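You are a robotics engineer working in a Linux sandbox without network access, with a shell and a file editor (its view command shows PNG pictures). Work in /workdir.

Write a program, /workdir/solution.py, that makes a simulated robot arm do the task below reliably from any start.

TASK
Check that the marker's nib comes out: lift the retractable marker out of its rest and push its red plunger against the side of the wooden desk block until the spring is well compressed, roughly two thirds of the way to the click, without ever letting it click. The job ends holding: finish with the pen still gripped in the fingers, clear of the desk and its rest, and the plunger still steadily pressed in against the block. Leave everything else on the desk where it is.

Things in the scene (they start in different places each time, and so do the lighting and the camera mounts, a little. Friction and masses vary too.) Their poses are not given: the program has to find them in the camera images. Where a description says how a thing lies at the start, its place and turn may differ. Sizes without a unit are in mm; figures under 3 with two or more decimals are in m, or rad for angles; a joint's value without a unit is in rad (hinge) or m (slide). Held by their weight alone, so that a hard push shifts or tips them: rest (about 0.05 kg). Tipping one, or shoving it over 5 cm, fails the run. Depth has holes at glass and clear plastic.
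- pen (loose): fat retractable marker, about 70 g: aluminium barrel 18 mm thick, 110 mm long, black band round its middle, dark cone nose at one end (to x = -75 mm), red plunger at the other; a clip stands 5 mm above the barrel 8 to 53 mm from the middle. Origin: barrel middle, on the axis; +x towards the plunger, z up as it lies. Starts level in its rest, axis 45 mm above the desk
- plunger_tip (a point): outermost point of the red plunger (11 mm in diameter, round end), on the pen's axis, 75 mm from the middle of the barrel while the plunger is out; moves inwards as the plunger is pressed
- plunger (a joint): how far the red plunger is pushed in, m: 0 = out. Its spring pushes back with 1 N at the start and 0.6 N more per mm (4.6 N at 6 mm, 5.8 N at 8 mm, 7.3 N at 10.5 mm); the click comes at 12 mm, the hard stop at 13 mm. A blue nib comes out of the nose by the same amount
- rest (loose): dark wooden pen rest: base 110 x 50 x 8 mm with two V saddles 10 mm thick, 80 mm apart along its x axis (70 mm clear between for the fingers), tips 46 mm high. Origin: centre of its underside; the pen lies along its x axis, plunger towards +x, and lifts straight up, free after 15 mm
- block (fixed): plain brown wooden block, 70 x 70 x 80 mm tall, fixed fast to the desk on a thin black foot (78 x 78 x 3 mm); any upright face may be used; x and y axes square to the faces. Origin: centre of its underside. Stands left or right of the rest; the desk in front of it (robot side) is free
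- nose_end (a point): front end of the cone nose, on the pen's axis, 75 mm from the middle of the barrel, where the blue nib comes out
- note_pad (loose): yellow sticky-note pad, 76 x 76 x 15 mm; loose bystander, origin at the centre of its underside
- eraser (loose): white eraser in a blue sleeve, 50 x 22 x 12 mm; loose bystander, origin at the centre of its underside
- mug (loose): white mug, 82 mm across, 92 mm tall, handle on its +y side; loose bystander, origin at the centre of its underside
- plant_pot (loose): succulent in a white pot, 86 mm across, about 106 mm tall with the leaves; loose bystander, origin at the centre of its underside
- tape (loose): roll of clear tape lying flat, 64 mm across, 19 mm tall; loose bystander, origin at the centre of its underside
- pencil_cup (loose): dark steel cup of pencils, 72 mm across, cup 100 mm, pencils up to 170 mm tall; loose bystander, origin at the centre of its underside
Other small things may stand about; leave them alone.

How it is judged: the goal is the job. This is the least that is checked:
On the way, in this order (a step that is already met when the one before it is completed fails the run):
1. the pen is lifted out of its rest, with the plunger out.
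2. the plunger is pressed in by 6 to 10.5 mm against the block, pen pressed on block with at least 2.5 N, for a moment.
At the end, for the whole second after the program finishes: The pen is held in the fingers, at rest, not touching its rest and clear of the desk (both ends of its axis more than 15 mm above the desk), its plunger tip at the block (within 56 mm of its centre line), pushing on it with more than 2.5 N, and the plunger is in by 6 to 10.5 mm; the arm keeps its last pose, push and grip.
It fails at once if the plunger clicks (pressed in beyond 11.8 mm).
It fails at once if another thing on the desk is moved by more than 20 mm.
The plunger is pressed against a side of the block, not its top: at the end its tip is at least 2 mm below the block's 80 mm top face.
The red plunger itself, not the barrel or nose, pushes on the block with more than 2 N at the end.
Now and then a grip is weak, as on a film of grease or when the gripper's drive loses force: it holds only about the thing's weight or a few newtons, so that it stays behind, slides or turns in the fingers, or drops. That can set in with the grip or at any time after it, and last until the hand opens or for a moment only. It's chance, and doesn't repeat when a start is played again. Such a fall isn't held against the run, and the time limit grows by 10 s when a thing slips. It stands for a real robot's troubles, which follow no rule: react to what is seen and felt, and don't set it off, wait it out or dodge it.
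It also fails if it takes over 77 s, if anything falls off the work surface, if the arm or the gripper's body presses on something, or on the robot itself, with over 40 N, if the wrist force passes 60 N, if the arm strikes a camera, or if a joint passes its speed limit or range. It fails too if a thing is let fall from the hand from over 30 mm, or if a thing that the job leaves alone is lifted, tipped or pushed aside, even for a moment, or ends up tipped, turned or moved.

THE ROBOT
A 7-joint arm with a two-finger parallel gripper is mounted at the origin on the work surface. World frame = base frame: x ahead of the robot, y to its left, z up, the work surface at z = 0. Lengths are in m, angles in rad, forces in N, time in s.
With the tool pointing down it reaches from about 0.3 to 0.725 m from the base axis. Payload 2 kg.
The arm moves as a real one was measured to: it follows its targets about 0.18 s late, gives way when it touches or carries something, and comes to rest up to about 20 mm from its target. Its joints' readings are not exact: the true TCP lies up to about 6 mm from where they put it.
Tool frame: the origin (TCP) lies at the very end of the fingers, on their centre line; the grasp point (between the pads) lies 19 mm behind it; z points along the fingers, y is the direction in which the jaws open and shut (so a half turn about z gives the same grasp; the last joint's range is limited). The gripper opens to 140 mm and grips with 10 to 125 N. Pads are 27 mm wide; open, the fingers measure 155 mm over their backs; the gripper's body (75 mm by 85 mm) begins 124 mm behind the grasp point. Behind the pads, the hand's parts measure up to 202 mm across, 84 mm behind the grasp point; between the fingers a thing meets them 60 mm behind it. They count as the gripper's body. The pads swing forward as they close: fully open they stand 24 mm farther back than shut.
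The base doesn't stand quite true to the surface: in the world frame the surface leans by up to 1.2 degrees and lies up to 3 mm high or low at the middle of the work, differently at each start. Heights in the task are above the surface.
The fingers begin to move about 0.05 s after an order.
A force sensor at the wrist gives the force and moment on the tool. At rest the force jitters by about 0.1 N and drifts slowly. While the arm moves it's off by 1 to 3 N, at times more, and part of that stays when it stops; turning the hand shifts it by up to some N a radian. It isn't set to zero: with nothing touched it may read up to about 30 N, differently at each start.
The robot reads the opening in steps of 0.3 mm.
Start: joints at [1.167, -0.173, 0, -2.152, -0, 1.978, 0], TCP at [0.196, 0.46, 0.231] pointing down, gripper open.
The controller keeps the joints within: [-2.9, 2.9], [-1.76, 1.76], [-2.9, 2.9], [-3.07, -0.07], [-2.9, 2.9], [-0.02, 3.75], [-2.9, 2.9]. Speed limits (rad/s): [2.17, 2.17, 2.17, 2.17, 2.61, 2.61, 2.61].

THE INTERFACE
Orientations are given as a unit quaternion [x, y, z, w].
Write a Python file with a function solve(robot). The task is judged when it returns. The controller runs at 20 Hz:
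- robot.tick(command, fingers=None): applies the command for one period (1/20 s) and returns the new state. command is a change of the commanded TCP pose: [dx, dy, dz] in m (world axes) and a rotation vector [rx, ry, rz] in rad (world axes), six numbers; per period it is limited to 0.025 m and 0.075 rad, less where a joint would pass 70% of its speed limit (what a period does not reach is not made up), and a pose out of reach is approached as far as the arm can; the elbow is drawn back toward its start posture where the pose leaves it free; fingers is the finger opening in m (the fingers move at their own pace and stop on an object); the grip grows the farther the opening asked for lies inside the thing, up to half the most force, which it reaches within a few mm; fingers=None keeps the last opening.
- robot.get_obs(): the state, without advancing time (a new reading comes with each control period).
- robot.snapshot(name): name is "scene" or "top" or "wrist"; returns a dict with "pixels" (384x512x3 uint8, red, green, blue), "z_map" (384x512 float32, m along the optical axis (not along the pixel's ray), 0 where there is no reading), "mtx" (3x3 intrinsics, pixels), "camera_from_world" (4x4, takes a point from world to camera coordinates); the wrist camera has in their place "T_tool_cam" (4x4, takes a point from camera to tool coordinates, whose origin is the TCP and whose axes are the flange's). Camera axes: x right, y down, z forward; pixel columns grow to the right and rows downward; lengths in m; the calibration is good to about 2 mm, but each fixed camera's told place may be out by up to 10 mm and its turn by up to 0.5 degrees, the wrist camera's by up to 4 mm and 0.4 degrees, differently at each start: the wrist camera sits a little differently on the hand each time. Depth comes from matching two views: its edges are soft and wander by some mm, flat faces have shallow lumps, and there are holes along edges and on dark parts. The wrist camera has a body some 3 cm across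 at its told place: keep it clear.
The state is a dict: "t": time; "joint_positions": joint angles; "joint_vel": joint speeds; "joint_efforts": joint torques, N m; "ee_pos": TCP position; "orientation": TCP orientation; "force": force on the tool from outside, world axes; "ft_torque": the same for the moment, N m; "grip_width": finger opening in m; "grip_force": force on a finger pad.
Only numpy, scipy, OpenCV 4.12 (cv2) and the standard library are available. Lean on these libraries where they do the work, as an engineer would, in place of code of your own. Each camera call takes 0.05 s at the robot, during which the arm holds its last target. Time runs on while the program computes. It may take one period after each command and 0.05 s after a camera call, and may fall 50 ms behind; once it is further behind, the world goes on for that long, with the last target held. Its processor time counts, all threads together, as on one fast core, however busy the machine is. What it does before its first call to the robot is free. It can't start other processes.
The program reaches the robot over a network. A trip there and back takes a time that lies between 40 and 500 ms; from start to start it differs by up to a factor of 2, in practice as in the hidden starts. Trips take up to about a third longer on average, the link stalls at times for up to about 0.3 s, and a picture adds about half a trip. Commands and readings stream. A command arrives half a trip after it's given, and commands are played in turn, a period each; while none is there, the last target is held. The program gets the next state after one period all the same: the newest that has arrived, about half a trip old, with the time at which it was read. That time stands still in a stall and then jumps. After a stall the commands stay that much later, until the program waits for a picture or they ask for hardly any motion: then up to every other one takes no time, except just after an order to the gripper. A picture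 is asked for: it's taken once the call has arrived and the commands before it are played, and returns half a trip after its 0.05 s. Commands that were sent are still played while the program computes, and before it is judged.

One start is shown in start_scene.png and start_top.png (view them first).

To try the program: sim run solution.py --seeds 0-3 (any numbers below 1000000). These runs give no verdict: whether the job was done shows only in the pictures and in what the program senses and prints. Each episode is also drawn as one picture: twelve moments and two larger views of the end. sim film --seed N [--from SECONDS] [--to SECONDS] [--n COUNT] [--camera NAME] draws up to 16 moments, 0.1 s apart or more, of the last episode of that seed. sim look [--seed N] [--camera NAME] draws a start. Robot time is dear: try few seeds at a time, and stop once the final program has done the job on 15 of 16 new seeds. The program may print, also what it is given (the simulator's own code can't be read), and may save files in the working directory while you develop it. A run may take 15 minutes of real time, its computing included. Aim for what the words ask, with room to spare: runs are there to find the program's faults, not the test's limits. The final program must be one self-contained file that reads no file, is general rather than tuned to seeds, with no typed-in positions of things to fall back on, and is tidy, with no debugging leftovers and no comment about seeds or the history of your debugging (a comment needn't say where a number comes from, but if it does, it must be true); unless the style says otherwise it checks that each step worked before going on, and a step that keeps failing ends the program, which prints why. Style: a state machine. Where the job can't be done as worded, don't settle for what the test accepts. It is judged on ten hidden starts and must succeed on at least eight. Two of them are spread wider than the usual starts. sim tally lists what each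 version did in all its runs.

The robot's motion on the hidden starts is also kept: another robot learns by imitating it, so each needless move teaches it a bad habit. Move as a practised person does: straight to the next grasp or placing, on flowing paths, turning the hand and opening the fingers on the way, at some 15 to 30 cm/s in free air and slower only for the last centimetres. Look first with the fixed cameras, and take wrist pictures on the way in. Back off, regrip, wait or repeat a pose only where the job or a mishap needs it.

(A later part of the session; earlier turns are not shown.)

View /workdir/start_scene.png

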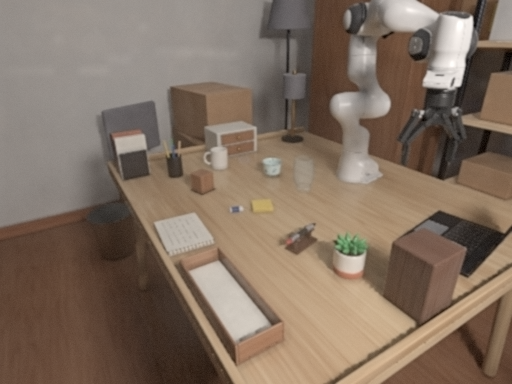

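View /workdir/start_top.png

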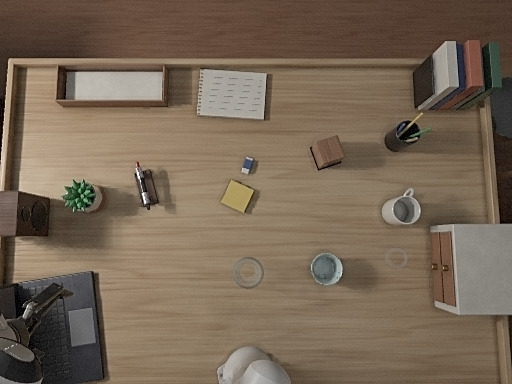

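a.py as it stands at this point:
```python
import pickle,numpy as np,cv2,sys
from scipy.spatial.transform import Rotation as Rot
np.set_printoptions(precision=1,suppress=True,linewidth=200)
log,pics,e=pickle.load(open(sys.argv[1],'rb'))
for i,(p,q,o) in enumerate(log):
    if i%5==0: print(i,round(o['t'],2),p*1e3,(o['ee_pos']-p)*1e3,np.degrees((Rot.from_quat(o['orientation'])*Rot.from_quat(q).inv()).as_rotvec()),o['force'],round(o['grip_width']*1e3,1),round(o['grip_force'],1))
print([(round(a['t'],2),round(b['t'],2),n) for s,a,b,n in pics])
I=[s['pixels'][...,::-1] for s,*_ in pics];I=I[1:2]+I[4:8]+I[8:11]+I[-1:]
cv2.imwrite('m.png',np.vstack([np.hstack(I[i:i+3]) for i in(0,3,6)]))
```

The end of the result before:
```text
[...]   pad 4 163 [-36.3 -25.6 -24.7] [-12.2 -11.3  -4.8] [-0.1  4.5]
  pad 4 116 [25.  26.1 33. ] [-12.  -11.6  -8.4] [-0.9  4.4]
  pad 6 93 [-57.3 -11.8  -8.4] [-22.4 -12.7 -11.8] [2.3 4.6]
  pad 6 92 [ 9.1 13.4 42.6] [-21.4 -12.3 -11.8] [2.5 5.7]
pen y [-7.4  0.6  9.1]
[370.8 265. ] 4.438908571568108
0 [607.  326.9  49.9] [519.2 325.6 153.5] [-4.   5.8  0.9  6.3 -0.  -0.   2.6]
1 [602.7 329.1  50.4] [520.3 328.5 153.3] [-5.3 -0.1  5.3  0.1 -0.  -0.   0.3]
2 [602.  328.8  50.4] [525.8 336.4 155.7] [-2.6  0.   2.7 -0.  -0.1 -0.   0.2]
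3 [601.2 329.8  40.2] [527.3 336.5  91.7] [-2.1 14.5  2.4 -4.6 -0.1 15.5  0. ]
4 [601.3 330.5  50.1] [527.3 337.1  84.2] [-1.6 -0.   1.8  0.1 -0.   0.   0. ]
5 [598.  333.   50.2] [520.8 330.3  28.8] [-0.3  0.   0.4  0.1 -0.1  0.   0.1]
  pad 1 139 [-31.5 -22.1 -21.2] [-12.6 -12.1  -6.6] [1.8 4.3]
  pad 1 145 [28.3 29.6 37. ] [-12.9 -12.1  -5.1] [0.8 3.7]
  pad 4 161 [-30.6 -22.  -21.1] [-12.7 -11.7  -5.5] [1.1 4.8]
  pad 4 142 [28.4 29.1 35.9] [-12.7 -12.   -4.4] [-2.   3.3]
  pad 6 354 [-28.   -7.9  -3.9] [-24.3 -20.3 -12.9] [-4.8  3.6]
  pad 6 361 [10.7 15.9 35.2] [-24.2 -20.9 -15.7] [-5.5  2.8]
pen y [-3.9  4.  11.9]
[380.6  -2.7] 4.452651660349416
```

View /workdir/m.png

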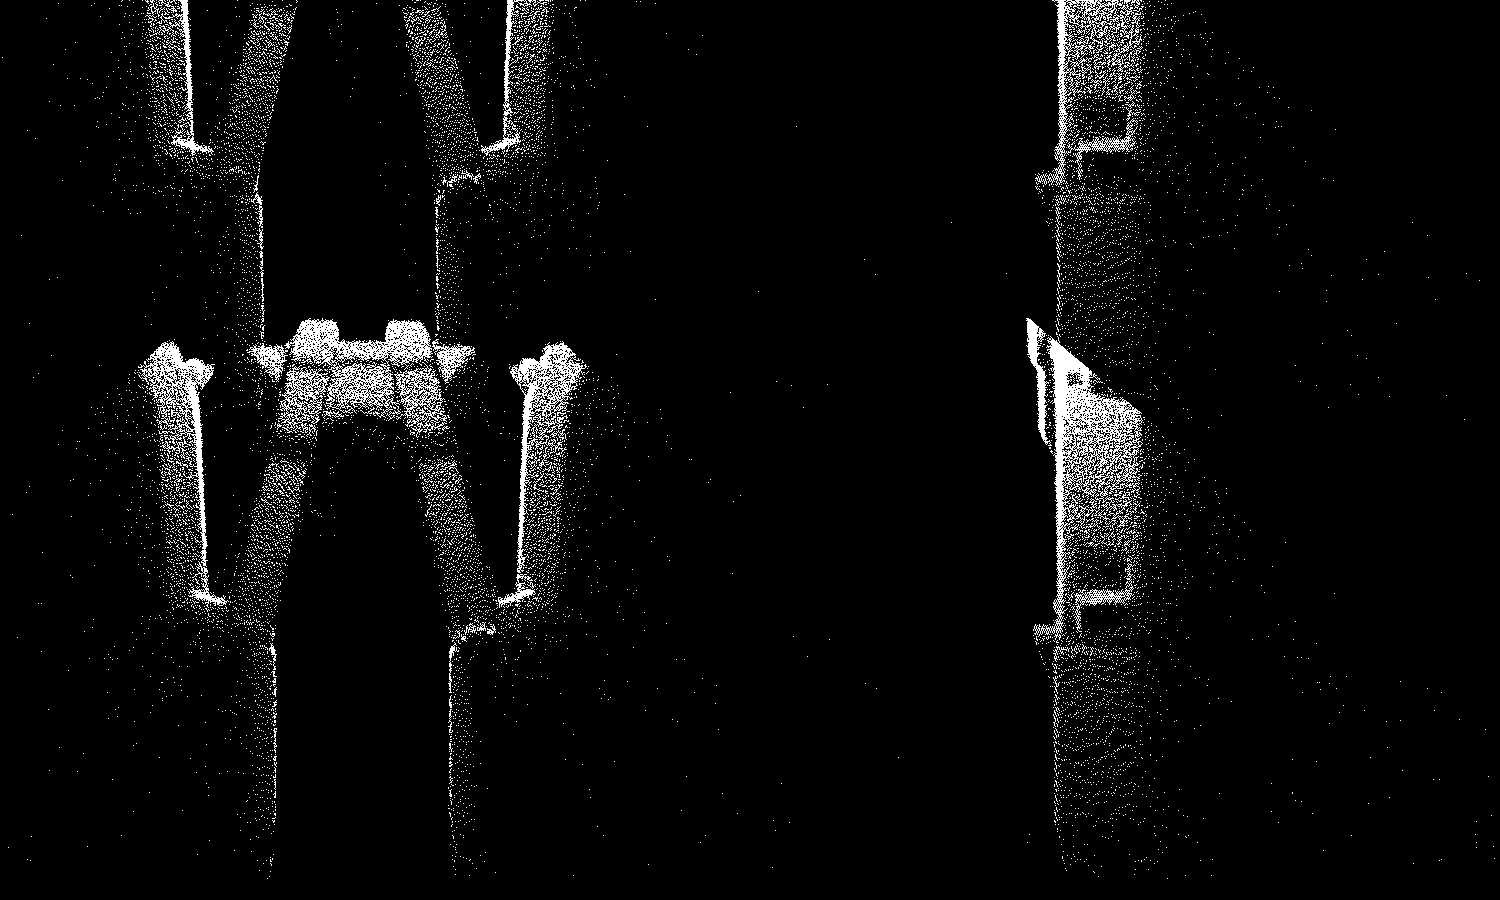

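```bash
cd /workdir; cat > solution.py <<'E'
"""Lift the marker out of its rest and hold its plunger pressed against the block.

The fixed cameras find the pen, the block and everything that must be avoided.
The wrist camera centres the grasp and then gauges the press: the blue nib comes
out right under it by as much as the plunger goes in.

    survey -> reach -> sight -> descend -> grip -> carry -> touch -> press -> done

A weak or shifted grip leads to set_down, a lost pen to search; both rejoin at
the grasp.  A hand pose is an array (x, y, z, yaw, pitch): the tool points down
and its x axis, along which the pen is held plunger first, has that yaw and pitch.
"""
from collections import Counter, deque
from dataclasses import dataclass

import cv2
import numpy as np
from scipy.interpolate import PchipInterpolator
from scipy.optimize import least_squares
from scipy.spatial.transform import Rotation

cv2.setNumThreads(1)

DT = 0.05
TIME_LIMIT = 75.0
UP = np.array([0.0, 0.0, 1.0])

PEN_RADIUS = 0.009
PEN_HALF = 0.075            # middle of the barrel to either end
PLUNGER_AT = 0.065          # middle of the barrel to the middle of the red part
BLOCK_SIDE = 0.070
BLOCK_HEIGHT = 0.080

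GRASP_DEPTH = 0.019         # TCP to the grasp point
OPENING = 0.050
FIRM_GRIP = 35.0            # pad force below which a grip counts as weak
EMPTY_WIDTH = 0.008
WRIST_TURN = 2.8            # usable half range of the last joint

FAST, MEDIUM, SLOW = 0.27, 0.15, 0.08
TURN_RATE = 0.9
HOVER = 0.075               # TCP above the pen's axis for the first wrist picture
PRESS_HEIGHT = 0.050        # plunger tip above the desk
STANDOFF = 0.020            # plunger tip to the face at the end of the carry
NIB_GOAL = 0.0082
NIB_TOLERANCE = 0.0009
PRESS_YIELD = 0.45          # plunger travel per commanded travel: the arm gives way
MAX_PUSH = 8.0              # wrist force at which a press is never advanced
BUMP = 12.0                 # wrist force that stops a move through free air


class Failure(Exception):
    """The job cannot go on; the message says why."""


# ------------------------------------------------------------------ geometry

def wrap(angle):
    return (angle + np.pi) % (2 * np.pi) - np.pi


def direction(yaw, pitch=0.0):
    return np.stack([np.cos(yaw) * np.cos(pitch), np.sin(yaw) * np.cos(pitch),
                     np.sin(pitch) + 0 * yaw], axis=-1)


def hand_rotation(pose):
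    return Rotation.from_euler("ZYX", [pose[3], -pose[4], np.pi])


def raised(pose, dz):
    return pose + np.array([0, 0, dz, 0, 0])


def advanced(pose, distance):
    return pose + np.r_[distance * direction(pose[3]), 0, 0]


def wrist_yaw(yaw, position):
    """The turn of the hand nearest to yaw that the last joint allows at position."""
    azimuth = np.arctan2(position[1], position[0])
    return azimuth + np.clip(wrap(yaw - azimuth), -WRIST_TURN, WRIST_TURN)


@dataclass
class Desk:
    """The plane z = a x + b y + c."""
    coef: np.ndarray

    def z(self, p):
        return p[..., :2] @ self.coef[:2] + self.coef[2]

    def height(self, p):
        return p[..., 2] - self.z(p)


@dataclass
class Pen:
    middle: np.ndarray
    axis: np.ndarray            # unit vector towards the plunger

    def split(self, points):
        """Each point's distance along the axis and its offset from it."""
        along = (points - self.middle) @ self.axis
        return along, points - self.middle - along[:, None] * self.axis

    def covers(self, points):
        along, offset = self.split(points)
        return (abs(along) < PEN_HALF + 0.008) & (np.linalg.norm(offset, axis=1) < 0.016)


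@dataclass
class Hold:
    """How the pen lies in the fingers, in tool coordinates."""
    middle: np.ndarray
    pitch: float                # positive: plunger end up
    nib: float

    @property
    def tip(self):
        return self.middle + PEN_HALF * direction(0.0, -self.pitch)

    @property
    def usable(self):
        return (abs(self.pitch) < 0.25 and -0.030 < self.middle[0] < 0.025
                and self.middle[2] + self.middle[0] * np.tan(self.pitch) < -0.001)


# ---------------------------------------------------------------- perception

class View:
    """A picture with its pixels turned into points of a chosen frame."""

    def __init__(self, shot, from_camera):
        self.rgb, self.depth, self.mtx = shot["pixels"], shot["z_map"], shot["mtx"]
        self.to_camera = np.linalg.inv(from_camera)
        rows, cols = self.depth.shape
        x = (np.arange(cols) - self.mtx[0, 2]) / self.mtx[0, 0]
        y = (np.arange(rows) - self.mtx[1, 2]) / self.mtx[1, 1]
        rays = np.ones((rows, cols, 3), np.float32)
        rays[..., 0], rays[..., 1] = x, y[:, None]
        self.origin = from_camera[:3, 3]
        self.rays = cv2.transform(rays, from_camera[:3, :3])
        self.points = self.rays * self.depth[..., None] + self.origin.astype(np.float32)
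        self.valid = self.depth > 0

    def project(self, points):
        """Column, row and depth of points."""
        p = points @ self.to_camera[:3, :3].T + self.to_camera[:3, 3]
        uv = p @ self.mtx[:2].T / p[..., 2:]
        return uv[..., 0], uv[..., 1], p[..., 2]

    def sample(self, image, points, method=cv2.INTER_NEAREST):
        """Values of image where a 2-D array of points is seen; 0 outside of it."""
        u, v, _ = self.project(points)
        return cv2.remap(image, u.astype(np.float32), v.astype(np.float32), method)

    def solid(self):
        """Valid pixels away from depth jumps, which smear into points in mid-air."""
        kernel = np.ones((3, 3), np.uint8)
        nearest = cv2.erode(np.where(self.valid, self.depth, 9).astype(np.float32), kernel)
        return self.valid & (self.depth - nearest < 0.02)


def fixed_view(shot):
    return View(shot, np.linalg.inv(shot["camera_from_world"]))


def in_work_area(p):
    return (np.hypot(p[..., 0], p[..., 1]) > 0.22) & (p[..., 0] > 0.1) & \
        (p[..., 0] < 0.85) & (abs(p[..., 1]) < 0.6)


def fit_desk(view):
    p = view.points[::5, ::5][view.valid[::5, ::5]].astype(float)
    p = p[in_work_area(p) & (abs(p[:, 2]) < 0.04)]
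    if len(p) < 200:
        raise Failure("the desk is not in view")
    design = np.c_[p[:, :2], np.ones(len(p))]
    coef = np.array([0, 0, np.median(p[:, 2])])
    for band in (0.015, 0.008, 0.004, 0.003):
        near = abs(p[:, 2] - design @ coef) < band
        coef = np.linalg.lstsq(design[near], p[near, 2], rcond=None)[0]
    return Desk(coef)


def blobs(mask, least):
    """Boolean masks of the connected parts of mask with at least so many pixels."""
    count, labels, stats, _ = cv2.connectedComponentsWithStats(mask.astype(np.uint8))
    return (labels == i for i in range(1, count) if stats[i, cv2.CC_STAT_AREA] >= least)


def find_block(view, desk):
    """Centre (x, y) and yaw of the block: a filled, flat, brown square at its height."""
    height = desk.height(view.points)
    top = view.valid & in_work_area(view.points) & (abs(height - BLOCK_HEIGHT) < 0.009)
    top = cv2.morphologyEx(top.astype(np.uint8), cv2.MORPH_OPEN, np.ones((3, 3), np.uint8))
    best, best_error = None, 0.5
    for blob in blobs(top, 150):
        p = view.points[blob]
        centre, size, angle = cv2.minAreaRect(np.ascontiguousarray(p[:, :2]))
        area = len(p) * (np.median(view.depth[blob]) / view.mtx[0, 0]) ** 2
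        red, _, blue = np.median(view.rgb[blob], axis=0)
        error = abs(np.array(size) / BLOCK_SIDE - 1).sum() + abs(area / BLOCK_SIDE ** 2 - 1)
        if red > 1.15 * blue and error < best_error:
            best, best_error = (np.array(centre), np.radians(angle)), error
    return best


def find_obstacles(top, scene, desk):
    """Points (x, y, height) of all that stands on the desk.

    Glass has no depth, so it is taken to be wherever both cameras look into a hole.
    """
    p = top.points[top.solid()]
    kernel = np.ones((3, 3), np.uint8)
    holes = [cv2.morphologyEx((~view.valid).astype(np.uint8), cv2.MORPH_OPEN, kernel)
             for view in (top, scene)]
    rays = top.rays[holes[0] > 0][::2]
    if len(rays):
        reach = (np.arange(0.01, 0.21, 0.01)[:, None] - top.origin[2]) / rays[:, 2]
        column = top.origin + reach[..., None] * rays
        p = np.vstack([p, column[scene.sample(cv2.dilate(holes[1], kernel), column) > 0]])
    p = np.c_[p[:, :2], desk.height(p)]
    p = p[in_work_area(p) & (p[:, 2] > 0.010) & (p[:, 2] < 0.205)]
    p = p[np.argsort(-p[:, 2])]
    cells = np.round(p[:, :2] / 0.006).astype(int) @ [1000, 1]
    return p[np.unique(cells, return_index=True)[1]]


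def find_pen(view, desk):
    """The pen, wherever it lies: a red blob with a free-standing barrel behind it."""
    red, green, blue = cv2.split(view.rgb.astype(np.float32))
    mask = view.valid & (red - green > 0.15 * (red + green + blue) + 5) & \
        (green - blue < 0.4 * (red - green))
    yaw, pitch = np.meshgrid(np.radians(np.arange(0, 360, 3)), np.radians(np.arange(-40, 41, 4)))
    all_axes = direction(yaw.ravel(), pitch.ravel())
    behind = np.arange(0.015, 0.126, 0.010)[:, None]
    best, best_score = None, 1.0
    for blob in blobs(mask, 4):
        p = view.points[blob].astype(float)
        depth = view.depth[blob]
        p = p[depth < np.percentile(depth, 25) + 0.010]
        anchor = np.median(p, axis=0)
        anchor += 0.004 * (anchor - view.origin) / np.linalg.norm(anchor - view.origin)
        if not (in_work_area(anchor) and 0 < desk.height(anchor) < 0.11
                and np.ptp(p, axis=0).max() < 0.035):
            continue
        axes = all_axes[desk.height(anchor - 0.13 * all_axes) > 0]
        line = anchor - behind * axes[:, None]
        side = np.cross(UP, axes)
        side *= 0.016 / np.linalg.norm(side, axis=1, keepdims=True)
        seen = view.sample(view.depth, line)
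        on_barrel = abs(seen - view.project(line)[2] + PEN_RADIUS) < 0.006
        score = np.where(seen > 0, on_barrel, 0.4).mean(axis=1)
        for flank in (line + side[:, None], line - side[:, None]):
            score += 0.25 * (view.sample(view.depth, flank) > view.project(flank)[2]).mean(axis=1)
        if score.max() > best_score:
            axis = axes[score > score.max() - 0.05].mean(axis=0)
            axis /= np.linalg.norm(axis)
            best, best_score = Pen(anchor - PLUNGER_AT * axis, axis), score.max()
    return best and fit_barrel(view, best)


def fit_barrel(view, pen):
    """Move a roughly known pen sideways and in height onto the barrel's points."""
    p = view.points[view.valid & (abs(view.points[..., 0] - pen.middle[0]) < 0.07)
                    & (abs(view.points[..., 1] - pen.middle[1]) < 0.07)].astype(float)
    for radius in (0.018, 0.013):
        side = np.cross(UP, pen.axis)
        side /= np.linalg.norm(side)
        above = np.cross(pen.axis, side)
        along, offset = pen.split(p)
        y, z = offset @ side, offset @ above
        near = np.flatnonzero((abs(along) < 0.052) & (np.hypot(y, z) < radius) & (z > 0.002))
        if len(near) < 30 or np.ptp(along[near]) < 0.06:
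            return None
        near = near[::1 + len(near) // 400]
        u, y, z = along[near] / 0.05, y[near], z[near]
        k = least_squares(lambda k: np.hypot(y - k[0] - k[1] * u, z - k[2] - k[3] * u) - PEN_RADIUS,
                          np.zeros(4), loss="cauchy", f_scale=0.001, x_scale=0.003, max_nfev=15).x
        axis = 0.05 * pen.axis + k[1] * side + k[3] * above
        pen = Pen(pen.middle + k[0] * side + k[2] * above, axis / np.linalg.norm(axis))
    return pen


def pad_centre(view):
    """Tool y at which the wrist camera sees the middle between the open pads."""
    p = view.points[view.valid]
    y = p[(abs(p[:, 0]) < 0.02) & (abs(p[:, 2] + 0.025) < 0.015) & (abs(p[:, 1]) < 0.04), 1]
    left, right = y[y > 0], y[y < 0]
    if min(len(left), len(right)) < 30:
        return 0.0
    return float(np.clip((np.median(left) + np.median(right)) / 2, -0.007, 0.007))


def measure_hold(view):
    """The gripped pen and its nib from a wrist view in tool coordinates, or None."""
    p = view.points[view.valid & (abs(view.points[..., 1]) < 0.004)].astype(float)
    p = p[(p[:, 0] < 0.03) & (p[:, 2] > -0.075) & (p[:, 2] < 0.008)]
    if len(p) < 100:
        return None
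    front = np.sort(p[:, 0])[2]
    crest = p[(p[:, 0] > front + 0.030) & (p[:, 0] < front + 0.080)]
    if len(crest) < 50:
        return None
    slope, level = least_squares(lambda k: np.polyval(k, crest[:, 0]) - crest[:, 2],
                                 [0, np.median(crest[:, 2])], loss="soft_l1", f_scale=0.001).x
    pitch = -np.arctan(slope)
    pen = Pen(np.array([0, 0, level + PEN_RADIUS / np.cos(pitch)]), direction(0.0, -pitch))
    along, offset = pen.split(p)
    along = np.sort(along[np.linalg.norm(offset, axis=1) < 0.007])
    if len(along) < 10:
        return None
    front = along[2]

    # Blueness along the axis, from just ahead of the foremost point back onto the cone.
    step = 0.00025
    stations = front + np.arange(-0.002, 0.018, step)
    lanes = np.arange(-0.004, 0.0041, 0.0005)[:, None, None] * np.array([0, 1, 0])
    grid = pen.middle + stations[:, None] * pen.axis + lanes
    colour = view.sample(view.rgb, grid, cv2.INTER_LINEAR).astype(np.float32)
    blueness = cv2.blur((colour[..., 2] - colour[..., 0]) / (colour.sum(axis=2) + 30), (1, 3))
    cone = np.median(blueness[:, -12:])
    profile = blueness[np.argmax(np.maximum(blueness - cone, 0).sum(axis=1))] - cone
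    nib = 0.0
    if profile.max() > 0.06:
        blue = stations[profile > profile.max() / 2]
        nib, front = len(blue) * step, blue[-1]
    return Hold(pen.middle + (front + PEN_HALF) * pen.axis, pitch, nib)


# ------------------------------------------------------------------ planning

def clear_height(obstacles, pose, opening, margin, with_pen=False):
    """Height above the desk at which the TCP lets the hand just graze the obstacles."""
    offset = obstacles[:, :2] - pose[:2]
    along = abs(offset @ direction(pose[3])[:2]) - margin
    across = abs(offset @ direction(pose[3] + np.pi / 2)[:2]) - margin
    # Half length, half width and height above the TCP of pads, links, body and pen.
    parts = [(0.014, opening / 2 + 0.009, 0.0), (0.022, opening / 2 + 0.045, 0.058),
             (0.085, 0.070, 0.140)]
    if with_pen:
        parts.append((PEN_HALF, PEN_RADIUS, 0.0))
    return max(obstacles[(along < length) & (across < width), 2].max(initial=0.0) - above
               for length, width, above in parts)


def route(start, goal, obstacles, desk, with_pen=False):
    """Poses from start to goal: straight seen from above, arched over what is in the way."""
    line = np.linspace(start, goal, 21)
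    opening = 2 * PEN_RADIUS if with_pen else OPENING
    z = np.array([desk.z(pose) + clear_height(obstacles, pose, opening, 0.02, with_pen) + 0.025
                  for pose in line])
    z[[0, -1]] = np.maximum(z[[0, -1]], [start[2], goal[2]])
    corners = [0]
    while corners[-1] < len(z) - 1:
        i = corners[-1]
        corners.append(i + 1 + int(np.argmax((z[i + 1:] - z[i]) / np.arange(1, len(z) - i))))
    line[:, 2] = z
    return [*line[corners], goal]


def plan_grasp(pen, desk, others):
    """Hand pose and opening for the pen, as near its middle as the points around allow."""
    yaw = wrist_yaw(np.arctan2(pen.axis[1], pen.axis[0]), pen.middle)
    pitch = np.arcsin(pen.axis[2])
    pitch = np.clip(pitch, -0.5, 0.5) if abs(pitch) > 0.08 else 0.0
    options = []
    for opening in (OPENING, 0.032):
        for shift in np.arange(-0.040, 0.041, 0.008):
            point = pen.middle + shift * pen.axis
            pose = np.r_[point, yaw, pitch]
            lowest = desk.z(point) + clear_height(others, pose, opening, 0.003) + 0.001
            depth = min(GRASP_DEPTH, point[2] - lowest)
            pose[:3] += hand_rotation(pose).apply(depth * UP)
            cost = 20 * max(0.0, 0.005 - depth) + abs(shift) + 0.5 * (OPENING - opening)
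            options.append((cost, pose, opening))
    return min(options, key=lambda option: option[0])[1:]


def choose_face(block, obstacles, hand):
    """Middle (x, y) and inward yaw of the face with the best access from the robot's side."""
    centre, yaw = block
    others = obstacles[np.linalg.norm(obstacles[:, :2] - centre, axis=1) > 0.06]
    options = []
    for inward in wrap(yaw + np.arange(4) * np.pi / 2):
        face = centre - BLOCK_SIDE / 2 * direction(inward)[:2]
        poses = [advanced(np.r_[face, 0, inward, 0], -PEN_HALF - gap) for gap in (0, 0.04)]
        tallest = max(clear_height(others, pose, 2 * PEN_RADIUS, 0.012, True) for pose in poses)
        cost = (30 * max(0.0, tallest - 0.020) + 3 * tallest + 0.5 * abs(inward)
                + np.linalg.norm(poses[0][:2] - hand[:2]) + 0.05 * abs(inward - hand[3]))
        options.append((cost, face, inward))
    return min(options, key=lambda option: option[0])[1:]


# -------------------------------------------------------------------- motion

class Arm:
    """Streams hand poses, and trims away the offset at which the arm follows them."""

    def __init__(self, robot):
        self.robot = robot
        self.obs = robot.get_obs()
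        heading = Rotation.from_quat(self.obs["orientation"]).apply([1, 0, 0])
        self.pose = np.r_[self.position, np.arctan2(heading[1], heading[0]), 0.0]
        self.sent_position = self.position.copy()
        self.sent_rotation = Rotation.from_quat(self.obs["orientation"])
        self.sent = deque([(self.time, *self.sent_position)], maxlen=40)
        self.readings = deque([self.obs], maxlen=4)
        self.clock = self.time
        self.trim = np.zeros(3)
        self.trips = []
        self.stale = 0

    time = property(lambda self: self.obs["t"])
    position = property(lambda self: np.asarray(self.obs["ee_pos"]))
    force = property(lambda self: np.asarray(self.obs["force"]))
    empty = property(lambda self: self.obs["grip_width"] < EMPTY_WIDTH)
    weak = property(lambda self: self.obs["grip_force"] < FIRM_GRIP)
    trip = property(lambda self: float(np.median(self.trips)))

    @property
    def lag(self):
        """Time from giving a command to reading its effect."""
        return 0.22 + self.trip

    def _read(self, obs):
        self.stale = 0 if obs["t"] > self.time else self.stale + 1
        self.obs = obs
        if not self.stale:
            self.readings.append(obs)
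        if self.time > TIME_LIMIT:
            raise Failure("out of time")

    def expected(self):
        """Position and velocity that the commands given should show in the newest reading."""
        log = np.array(self.sent)
        times = self.time - self.lag + np.linspace(-0.1, 0.1, 5)
        track = np.array([np.interp(times, log[:, 0], log[:, i]) for i in (1, 2, 3)])
        return track.mean(axis=1), (track[:, -1] - track[:, 0]) / 0.2

    def step(self, pose=None, fingers=None, trimming=True):
        if pose is not None:
            self.pose = np.array(pose)
        position, rotation = self.pose[:3] + self.trim, hand_rotation(self.pose)
        command = np.r_[position - self.sent_position,
                        (rotation * self.sent_rotation.inv()).as_rotvec()]
        self.sent_position, self.sent_rotation = position, rotation
        self.clock = max(self.clock + DT, self.time)
        self.sent.append((self.clock, *position))
        self._read(self.robot.tick(command, fingers))
        if trimming and not self.stale:
            expected, velocity = self.expected()
            error = expected - self.position - self.trim
            # An error along the motion is mostly one of timing.
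            error -= velocity * (error @ velocity) / (velocity @ velocity + 0.02 ** 2)
            gain = 0.16 / (1 + np.linalg.norm(velocity) / 0.15)
            self.trim = np.clip(self.trim + gain * error, -0.02, 0.02)

    def glide(self, legs, fingers=None, stop=None, trimming=True):
        """Flow through (pose, speed) legs with rounded corners; False if stop() cut it short."""
        poses = np.array([self.pose] + [pose for pose, _ in legs])
        change = np.diff(poses, axis=0)
        durations = np.maximum(np.linalg.norm(change[:, :3], axis=1) / [v for _, v in legs],
                               abs(change[:, 3:]).max(axis=1) / TURN_RATE)
        knots = np.r_[0, np.cumsum(durations + 1e-6)]
        window = np.hanning(10)[1:-1]
        times = np.arange(2 - len(window), np.ceil(knots[-1] / DT) + len(window)) * DT
        path = [np.convolve(np.interp(times, knots, column), window / window.sum(), "valid")
                for column in poses.T]
        for pose in np.transpose(path):
            self.step(pose, fingers, trimming)
            if stop and stop():
                return False
        return True

    def wait(self, seconds, until=None, fingers=None, trimming=False):
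        """Hold the pose for at most so long; True as soon as until() holds."""
        for _ in range(round(seconds / DT)):
            if until and until():
                return True
            self.step(None, fingers, trimming)
        return bool(until and until())

    def feeler(self, limit):
        """A test for the wrist force having changed by more than limit from now."""
        start = np.mean([obs["force"] for obs in self.readings], axis=0)
        return lambda: np.linalg.norm(self.force - start) > limit

    def yield_to_contact(self):
        """Give up the rest of a move that has met something."""
        self.step(np.r_[self.position, self.pose[3:]], trimming=False)

    def snapshot(self, name):
        """A picture, and the tool's pose (4x4) at the moment it was taken."""
        asked = self.time
        shot = self.robot.snapshot(name)
        self._read(self.robot.get_obs())
        self.clock = self.time - DT
        self.sent.append((self.clock, *self.sent_position))
        self.trips.append(max(0.04, (self.time - asked - DT) / 1.5))
        newest = Rotation.from_quat(self.obs["orientation"])
        times = [obs["t"] for obs in self.readings]
        states = [np.r_[obs["ee_pos"],
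                        (Rotation.from_quat(obs["orientation"]) * newest.inv()).as_rotvec()]
                  for obs in self.readings]
        state = states[-1]
        if len(times) > 1:
            state = PchipInterpolator(times, states)(max(times[0], self.time - DT - self.trip / 2))
        tool = np.eye(4)
        tool[:3, :3], tool[:3, 3] = (Rotation.from_rotvec(state[3:]) * newest).as_matrix(), state[:3]
        return shot, tool


# ------------------------------------------------------------- state machine

class Job:
    """Each state is a method that does one step, checks it and returns the next state."""

    TRIES = {"reach": 8, "descend": 8, "grip": 7, "search": 6, "set_down": 5,
             "touch": 8, "press": 20}

    def __init__(self, robot):
        self.arm = Arm(robot)
        self.desk = self.obstacles = self.block = self.pen = None
        self.surveyed_pen = None    # the pen as the top camera placed it, until it is gripped
        self.survey_shift = np.zeros(2)
        self.camera_shift = None
        self.grasp, self.opening = None, OPENING
        self.face = self.inward = self.hold = self.drop_off = self.tare = None
        self.slips = 0
        self.trouble = "none"

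    def run(self):
        visits = Counter()
        state = self.survey
        while state:
            name = state.__name__
            visits[name] += 1
            if visits[name] > self.TRIES.get(name, np.inf):
                raise Failure(f"step '{name}' keeps failing (last trouble: {self.trouble})")
            print(f"{self.arm.time:5.1f} s  {name}")
            state = state()

    def mishap(self, what, state):
        self.trouble = what
        print(f"{self.arm.time:5.1f} s    {what}")
        return state

    # Looking

    def wrist_shot(self):
        """A wrist picture, the camera's pose in the tool and the tool's pose in the world."""
        shot, tool = self.arm.snapshot("wrist")
        mount = np.array(shot["T_tool_cam"])
        if self.camera_shift is None:
            self.camera_shift = pad_centre(View(shot, mount))
        mount[1, 3] -= self.camera_shift
        return shot, mount, tool

    def look_around(self):
        """A wrist view in world coordinates, with the hand itself blanked out."""
        shot, mount, tool = self.wrist_shot()
        p = View(shot, mount).points
        hand = (abs(p[..., 0]) < 0.035) & (abs(p[..., 1]) < 0.11) & (
            (p[..., 2] < -0.055) | (abs(p[..., 0]) < 0.019) & (p[..., 2] < 0.003)
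            & (abs(abs(p[..., 1]) - self.arm.obs["grip_width"] / 2 - 0.005) < 0.008))
        view = View(shot, tool @ mount)
        view.valid &= ~hand
        view.valid &= view.solid()
        return view

    def look_at_hold(self):
        shot, mount, tool = self.wrist_shot()
        return measure_hold(View(shot, mount)), tool[:3, 3]

    def aim(self, view, pen):
        """Take the pen's place and the desk's level from a wrist view, and plan the grasp."""
        p = view.points[::2, ::2][view.valid[::2, ::2]].astype(float)
        p = p[np.linalg.norm(p[:, :2] - pen.middle[:2], axis=1) < 0.13]
        seen = fit_desk(view)
        self.desk.coef[2] += seen.z(pen.middle) - self.desk.z(pen.middle)
        others = np.c_[p[:, :2], seen.height(p)][~pen.covers(p)]
        self.pen = pen
        self.grasp, self.opening = plan_grasp(pen, self.desk, others[others[:, 2] > 0.006])
        if self.surveyed_pen:
            shift = (pen.middle - self.surveyed_pen.middle)[:2]
            if np.linalg.norm(shift) < 0.035:
                self.survey_shift = shift

    def route(self, start, goal, with_pen=False):
        return route(start, goal, self.obstacles + np.r_[self.survey_shift, 0], self.desk, with_pen)

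    def standoff_pose(self):
        """The hand pose that holds the pen level, its tip a little way before the face."""
        tip = np.r_[self.face + self.survey_shift, 0.0]
        tip[2] = self.desk.z(tip) + PRESS_HEIGHT
        pose = np.r_[tip, self.inward, -self.hold.pitch if abs(self.hold.pitch) > 0.05 else 0.0]
        pose[:3] -= hand_rotation(pose).apply(self.hold.tip)
        return advanced(pose, -STANDOFF)

    def push(self):
        """Force with which the pen is pressed on the face."""
        return (self.tare - self.arm.force) @ direction(self.inward)

    # States

    def survey(self):
        for _ in range(3):
            top = fixed_view(self.arm.snapshot("top")[0])
            self.desk = fit_desk(top)
            self.pen, self.block = find_pen(top, self.desk), find_block(top, self.desk)
            if self.pen and self.block:
                break
        else:
            raise Failure(f"the top camera does not show the {'block' if self.pen else 'pen'}")
        obstacles = find_obstacles(top, fixed_view(self.arm.snapshot("scene")[0]), self.desk)
        points = np.c_[obstacles[:, :2], obstacles[:, 2] + self.desk.z(obstacles)]
        self.obstacles = obstacles[~self.pen.covers(points)]
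        self.surveyed_pen = self.pen
        return self.reach

    def reach(self):
        """Go above the pen, turning the hand and setting the fingers on the way."""
        arm, pen = self.arm, self.pen
        yaw = wrist_yaw(np.arctan2(pen.axis[1], pen.axis[0]), pen.middle)
        hover = np.r_[pen.middle + HOVER * UP, yaw, 0.0]
        way = self.route(arm.pose, raised(hover, 0.03 if arm.pose[2] > hover[2] + 0.03 else 0.0))
        if not arm.glide([(pose, FAST) for pose in way] + [(hover, MEDIUM)], OPENING,
                         arm.feeler(BUMP)):
            arm.yield_to_contact()
            raise Failure("the hand met something on its way to the pen")
        return self.sight

    def sight(self):
        view = self.look_around()
        pen = find_pen(view, self.desk)
        if not pen:
            return self.mishap("the pen is not under the hand", self.search)
        self.aim(view, pen)
        return self.descend if np.linalg.norm((self.grasp - self.arm.pose)[:2]) < 0.05 \
            and abs(self.grasp[3] - self.arm.pose[3]) < 0.5 else self.reach

    def descend(self):
        """Bring the open fingers down around the pen."""
        arm = self.arm
        above = raised(self.grasp, self.pen.middle[2] + 0.025 - self.grasp[2])
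        offset = self.grasp - arm.pose
        astride = abs(offset[:3] @ direction(self.grasp[3] + np.pi / 2)) < 0.014 \
            and abs(offset[3]) < 0.3
        if arm.pose[2] > above[2]:
            legs = [(above, MEDIUM)]
        elif astride:
            legs = []
        else:
            legs = [(raised(arm.pose, above[2] - arm.pose[2]), MEDIUM), (above, MEDIUM)]
        if not arm.glide(legs + [(self.grasp, SLOW)], self.opening, arm.feeler(BUMP / 2)):
            arm.yield_to_contact()
            if arm.position[2] > self.pen.middle[2] - 0.002:
                return self.mishap("the fingers met something beside the pen", self.search)
        return self.grip

    def grip(self):
        """Centre the fingers on a last picture, and close them."""
        arm = self.arm
        touched = arm.feeler(BUMP / 3)
        pen = fit_barrel(self.look_around(), self.pen)
        if not pen:
            return self.mishap("the pen is not between the fingers", self.search)
        side = direction(self.grasp[3] + np.pi / 2)
        self.grasp[:3] += side * ((pen.middle - self.grasp[:3]) @ side)
        self.pen = pen
        arm.step(np.r_[self.grasp[:2], arm.pose[2:]])

        def centred():
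            error = self.grasp[:3] - arm.position
            return abs(error @ side) < 0.0015 and (error[2] > -0.003 or touched())

        arm.wait(1.0, centred, trimming=True)
        self.surveyed_pen = None
        arm.wait(0.5 + arm.lag, lambda: arm.empty or not arm.weak, fingers=0.0)
        self.drop_off = arm.pose.copy()
        if arm.empty:
            return self.mishap("the fingers closed on nothing", self.search)
        if arm.weak or arm.obs["grip_width"] > 0.030:
            return self.mishap("the grip is not firm", self.release)
        inward = hand_rotation(arm.pose).inv().apply(pen.middle - arm.position)
        self.hold, self.slips = Hold(inward * [1, 0, 1], 0.0, 0.0), 0
        return self.carry

    def carry(self):
        """Lift the pen straight out and bring it before the block, in one move."""
        arm = self.arm
        start = arm.pose.copy()
        self.face, self.inward = choose_face(self.block, self.obstacles, start)
        standoff = self.standoff_pose()
        lifted = raised(start, 0.05)
        way = self.route(lifted, raised(advanced(standoff, -0.015), 0.025), with_pen=True)
        bumped = arm.feeler(BUMP)

        def weak_in_lift():
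            return arm.weak and np.linalg.norm((arm.pose - start)[:2]) < 0.01

        arrived = arm.glide([(raised(start, 0.02), SLOW), (lifted, MEDIUM)]
                            + [(pose, FAST) for pose in way] + [(standoff, SLOW)],
                            stop=lambda: arm.empty or bumped() or weak_in_lift())
        if arm.empty:
            return self.mishap("the pen is no longer in the fingers", self.search)
        if not arrived and bumped():
            arm.yield_to_contact()
            raise Failure("the pen met something on its way to the block")
        if not arrived:
            return self.mishap("the grip went weak in the lift", self.set_down)
        self.drop_off = advanced(np.r_[standoff[:2], self.desk.z(standoff) + 0.004, self.inward, 0],
                                 -0.010)
        return self.inspect

    def hold_fault(self, hold):
        """The state that deals with a hold unfit for pressing, or None if it is fit."""
        if self.arm.empty:
            return self.mishap("the pen is no longer in the fingers", self.search)
        if self.arm.weak:
            return self.mishap("the grip has gone weak", self.set_down)
        if not hold or not hold.usable:
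            return self.mishap("the pen lies badly in the fingers", self.set_down)
        return None

    def inspect(self):
        """See that the pen has come through the carry well held."""
        hold, _ = self.look_at_hold()
        fault = self.hold_fault(hold)
        if fault:
            return fault
        self.hold = hold
        standoff = self.standoff_pose()
        change = standoff - self.arm.pose
        if abs(change[2]) > 0.008 or abs(change[4]) > 0.05:
            self.arm.glide([(standoff, SLOW)])
        self.tare = None
        return self.touch

    def touch(self):
        """Advance until the spring is felt, slowly enough to stop well short of the click."""
        arm = self.arm
        ahead = direction(self.inward)
        contact = self.standoff_pose()[:3] @ ahead + STANDOFF
        stride = DT * 0.009 / arm.lag
        free = [arm.force]
        fresh_tare = self.tare is None
        for _ in range(round(5.0 / DT)):
            gap = contact - arm.position @ ahead
            if fresh_tare:
                if gap > 0.008:
                    free.append(arm.force)
                self.tare = np.median(free, axis=0)
            if (self.push() > 1.8 and gap < 0.016) or self.push() > 3.5 or arm.weak:
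                return self.press
            if gap < -0.014:
                return self.mishap("no spring felt where the face should be", self.press)
            arm.step(advanced(arm.pose, stride * (arm.stale < 2)), trimming=gap > 0.008)
        raise Failure("the arm does not advance towards the block")

    def press(self):
        """Read the nib; finish if it is right and steady, otherwise correct the press."""
        arm = self.arm
        ahead = direction(self.inward)
        hold, seen_from = self.look_at_hold()
        fault = self.hold_fault(hold)
        if fault:
            return fault
        slid = np.linalg.norm(hold.tip - self.hold.tip)
        self.hold = hold
        print(f"{arm.time:5.1f} s    nib out {1e3 * hold.nib:.1f} mm, push {self.push():.1f} N")
        if slid > 0.003:
            self.slips += 1
            if self.slips > 1:
                return self.mishap("the pen keeps sliding in the fingers", self.set_down)
            self.mishap("the pen slid in the fingers", None)
        if hold.nib < 0.001 and self.push() > 5.0:
            raise Failure("the pen is pressed on something, but no nib is seen")
        if hold.nib < 0.001:
            return self.touch

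        def pending():
            return (arm.sent_position - arm.expected()[0]) @ ahead

        def nib():
            return hold.nib + (arm.position - seen_from) @ ahead

        if (abs(hold.nib - NIB_GOAL) < NIB_TOLERANCE and abs(nib() - hold.nib) < 0.0003
                and abs(pending()) < 0.0003 and slid < 0.0015 and self.push() > 3.0):
            return None
        for _ in range(round(2.0 / DT)):
            error = NIB_GOAL - nib() - PRESS_YIELD * pending()
            if arm.weak or (abs(error) < 0.0004 and abs(pending()) < 0.0003):
                break
            stride = np.clip(0.4 * error / PRESS_YIELD, -0.001, 0.001) * (abs(error) > 0.0003)
            if self.push() > MAX_PUSH or arm.stale > 1:
                stride = min(stride, 0.0)
            arm.step(advanced(arm.pose, stride), trimming=False)
        return self.press

    def set_down(self):
        """Lower a badly held pen: back where it lay, or onto the free desk before the block."""
        arm = self.arm
        over = np.r_[self.drop_off[:2], arm.pose[2], self.drop_off[3:]]
        if np.linalg.norm((over - arm.pose)[:2]) > 0.025:
            arm.glide([(over, SLOW)])
        pressed = arm.force[2] + BUMP / 2
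        if not arm.glide([(self.drop_off, SLOW)], stop=lambda: arm.force[2] > pressed):
            arm.yield_to_contact()
        arm.wait(1.0, lambda: arm.position[2] < arm.pose[2] + 0.003 or arm.force[2] > pressed,
                 trimming=True)
        return self.release

    def release(self):
        """Open the fingers around the pen, to grip it afresh."""
        arm = self.arm
        arm.wait(1.0, lambda: arm.obs["grip_width"] > self.opening - 0.003, fingers=self.opening)
        return self.sight

    def search(self):
        """Find a lost pen: from above where the hand is, then with the arm out of the way."""
        arm = self.arm
        self.surveyed_pen = None
        lookout = np.r_[arm.position[:2], max(arm.pose[2], self.desk.z(arm.pose) + 0.12),
                        arm.pose[3], 0.0]
        azimuth = np.arctan2(lookout[1], lookout[0])
        azimuth += 0.7 if azimuth < 0.4 else -0.7
        aside = np.r_[0.40 * direction(azimuth) + 0.25 * UP, azimuth, 0.0]
        for pose, cameras in ((lookout, ("wrist", "top")), (aside, ("top", "wrist", "scene"))):
            arm.glide([(p, FAST) for p in self.route(arm.pose, pose)], OPENING)
            for camera in cameras:
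                view = self.look_around() if camera == "wrist" else \
                    fixed_view(arm.snapshot(camera)[0])
                pen = find_pen(view, fit_desk(view))
                if pen and camera == "top":
                    pen.middle[:2] += self.survey_shift
                if pen:
                    self.pen = pen
                    return self.reach
        raise Failure("the pen is nowhere to be seen")


def solve(robot):
    try:
        Job(robot).run()
        print("Done: the pen is held with its plunger pressed in against the block.")
    except Failure as failure:
        print(f"Stopped: {failure}.")
E
cat > t1.py <<'E'
import os;os.environ['OPENBLAS_NUM_THREADS']='1'
import pickle,time,numpy as np,cv2
from solution import *
np.set_printoptions(precision=1,suppress=True,linewidth=200)
ims=[]
for k in range(12):
    d=pickle.load(open(f'd/cap{k}.pkl','rb'));t=time.time()
    top=fixed_view(d['top']);desk=fit_desk(top);pen=find_pen(top,desk);b=find_block(top,desk);t1=time.time();sc=fixed_view(d['scene']);ob=find_obstacles(top,sc,desk)
    ps=find_pen(sc,fit_desk(sc))
    f,i=choose_face(b,ob,np.r_[pen.middle,0,0])
    print(k,pen.middle*1e3,round(desk.height(pen.middle)*1e3,1),pen.axis*100,b[0]*1e3,round(np.degrees(i)),len(ob),round(t1-t,3),ps and ps.middle*1e3)
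    im=np.zeros((300,500,3),'u1');px=lambda p:(int(250-p[1]*400),int(350-p[0]*400))
    for p in ob: cv2.circle(im,px(p),1,cv2.applyColorMap(np.uint8([[p[2]/.21*255]]),cv2.COLORMAP_TURBO)[0,0].tolist(),-1)
    cv2.line(im,px(f),px(f-.19*direction(i)[:2]),(255,255,255));ims.append(im)
cv2.imwrite('m.png',np.vstack([np.hstack(ims[i:i+3]) for i in(0,3,6,9)]))
for f in ('d/probe12.pkl','d/probe13.pkl'):
    log,pics,e=pickle.load(open(f,'rb'))
    for k,(s,a,b,n) in enumerate(pics):
        m=s['T_tool_cam'].copy();t=time.time()
        if k==0: sh=pad_centre(View(s,m));print('shift',sh)
        m[1,3]-=sh
        T=np.eye(4);T[:3,:3]=Rotation.from_quat(b['orientation']).as_matrix();T[:3,3]=b['ee_pos']
        if k<6:
            v=View(s,T@m);dk=fit_desk(v);p=find_pen(v,dk);print(k,p and (p.middle*1e3,p.axis*100,dk.height(p.middle)*1e3),round(time.time()-t,3))
        elif '12' in f or k<9:
            h=measure_hold(View(s,m));print(k,h and (h.middle*1e3,round(np.degrees(h.pitch),1),round(h.nib*1e3,2)),round(b['ee_pos']@e*1e3,1),round(-(b['force']-pics[9][2]['force'])@e,1),round(time.time()-t,3))
E
python3 t1.py
```

View /workdir/m.png

```text
0 [555.4 -59.3  48.3] 44.8 [81.2 58.4  0.7] [576.2 251.6] -35 3477 0.043 None
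1 [555.7 147.9  49.9] 43.6 [ 78.6 -61.8   2.4] [ 632.  -251.8] 19 3873 0.024 None
2 [526.  334.5  43.4] 44.5 [96.7 25.4  1.9] [ 525.5 -285.5] -63 3977 0.027 [532.2 319.6  35.1]
3 [ 632.2 -128.3   39. ] 43.9 [ 90.8 -42.    0.4] [621.1 154.9] 0 3955 0.023 None
4 [ 542.3 -272.8   45.4] 44.8 [ 83.9 -54.4   2.5] [598.8 262.2] 6 3695 0.022 None
5 [532.9 326.8  47.2] 45.5 [ 80.1 -59.8   1.5] [ 665.2 -236.4] 12 3799 0.025 None
6 [ 591.6 -110.    49.3] 44.9 [ 99.  -14.2   0.5] [501.7 211.1] 17 3739 0.023 None
7 [651.4 128.9  47. ] 44.6 [99.1 12.8  2.9] [ 562.2 -231.5] -99 3672 0.033 [641.7 134.3  48.2]
8 [ 654.1 -194.    45.3] 45.2 [99.8  4.9  4.9] [546.8 273.6] 1 3812 0.031 None
9 [ 571.9 -143.8   39.5] 45.6 [98.3 18.3 -1.6] [668.7  79.9] -31 3717 0.018 None
10 [593.6 220.1  42. ] 45.1 [95.9 28.4  2.3] [ 528.6 -211.2] -75 3812 0.024 [571.7 219.3  35. ]
11 [258.5 526.6   2.8] 6.3 [ 15.4 -98.8   2.4] [598.4 143.8] -36 3919 0.035 None
shift 0.0002717049792408943
0 (array([559. , -70. ,  48.1]), array([81.8, 57.6,  0.7]), np.float64(45.08347565371689)) 0.046
1 (array([555.2, -64.7,  49.2]), array([81.6, 57.8,  1.3]), np.float64(45.063458873804116)) 0.024
2 (array([554.5, -64.8,  49.2]), array([81.3, 58.3,  1.2]), np.float64(44.996511900396854)) 0.036
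3 (array([553.6, -63.5,  37.6]), array([81. , 58.6,  0.8]), np.float64(45.06151424180805)) 0.024
4 (array([554.6, -62.4,  48.9]), array([80.8, 59. ,  1.1]), np.float64(44.99299237351538)) 0.02
5 (array([554.8, -60.2,  49. ]), array([81.1, 58.5,  1.1]), np.float64(45.078071468970364)) 0.037
6 (array([ -3.1,   0. , -19.5]), np.float64(0.4), 0.0) 274.7 -0.0 0.005
7 (array([ -3.3,   0. , -19.5]), np.float64(0.4), 0.0) 280.7 0.0 0.004
8 (array([ -3.4,   0. , -19.5]), np.float64(0.4), 0.0) 412.2 -0.8 0.004
9 None 403.2 0.0 0.004
10 None 405.3 0.3 0.004
11 (array([-71.6,   0. , -14.5]), np.float64(18.2), 0.0) 410.1 -0.3 0.005
12 (array([ -2.3,   0. , -19.4]), np.float64(0.1), 0.0) 414.6 0.0 0.004
13 (array([ -3.1,   0. , -19.4]), np.float64(0.2), 0.0) 420.1 0.0 0.004
14 (array([ -3.1,   0. , -19.5]), np.float64(0.4), 0.0) 425.8 -0.0 0.004
15 (array([ -3.1,   0. , -19.4]), np.float64(0.2), 0.0) 430.4 1.7 0.004
16 None 432.8 2.2 0.003
17 None 435.2 3.9 0.002
18 None 437.1 5.1 0.003
19 (array([-21.3,   0. , -58.9]), np.float64(40.7), 7.5) 439.1 6.2 0.005
20 None 439.1 6.1 0.002
21 None 439.1 6.0 0.002
22 None 439.1 6.0 0.002
23 None 439.1 6.1 0.002
shift 0.003666565753519535
0 (array([543.5, 317.5,  45.4]), array([97.8, 21.1,  0.3]), np.float64(45.04035411980005)) 0.029
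1 (array([539.2, 319.1,  46.1]), array([97.5, 22.1,  0.1]), np.float64(44.967917552947284)) 0.022
2 (array([539.3, 318.9,  46.3]), array([97.6, 21.6,  0.2]), np.float64(45.15856880654246)) 0.02
3 (array([538.7, 319.5,  36. ]), array([97.5, 22.1, -0.1]), np.float64(45.031183869289976)) 0.023
4 (array([538.4, 320.2,  46. ]), array([97.6, 21.6,  0.7]), np.float64(45.00787808699787)) 0.024
5 None 0.013
6 (array([ 13.4,   0. , -16.5]), np.float64(0.0), 0.0) 614.9 -0.1 0.005
7 None 622.8 -0.2 0.003
8 None 198.7 0.7 0.002
```

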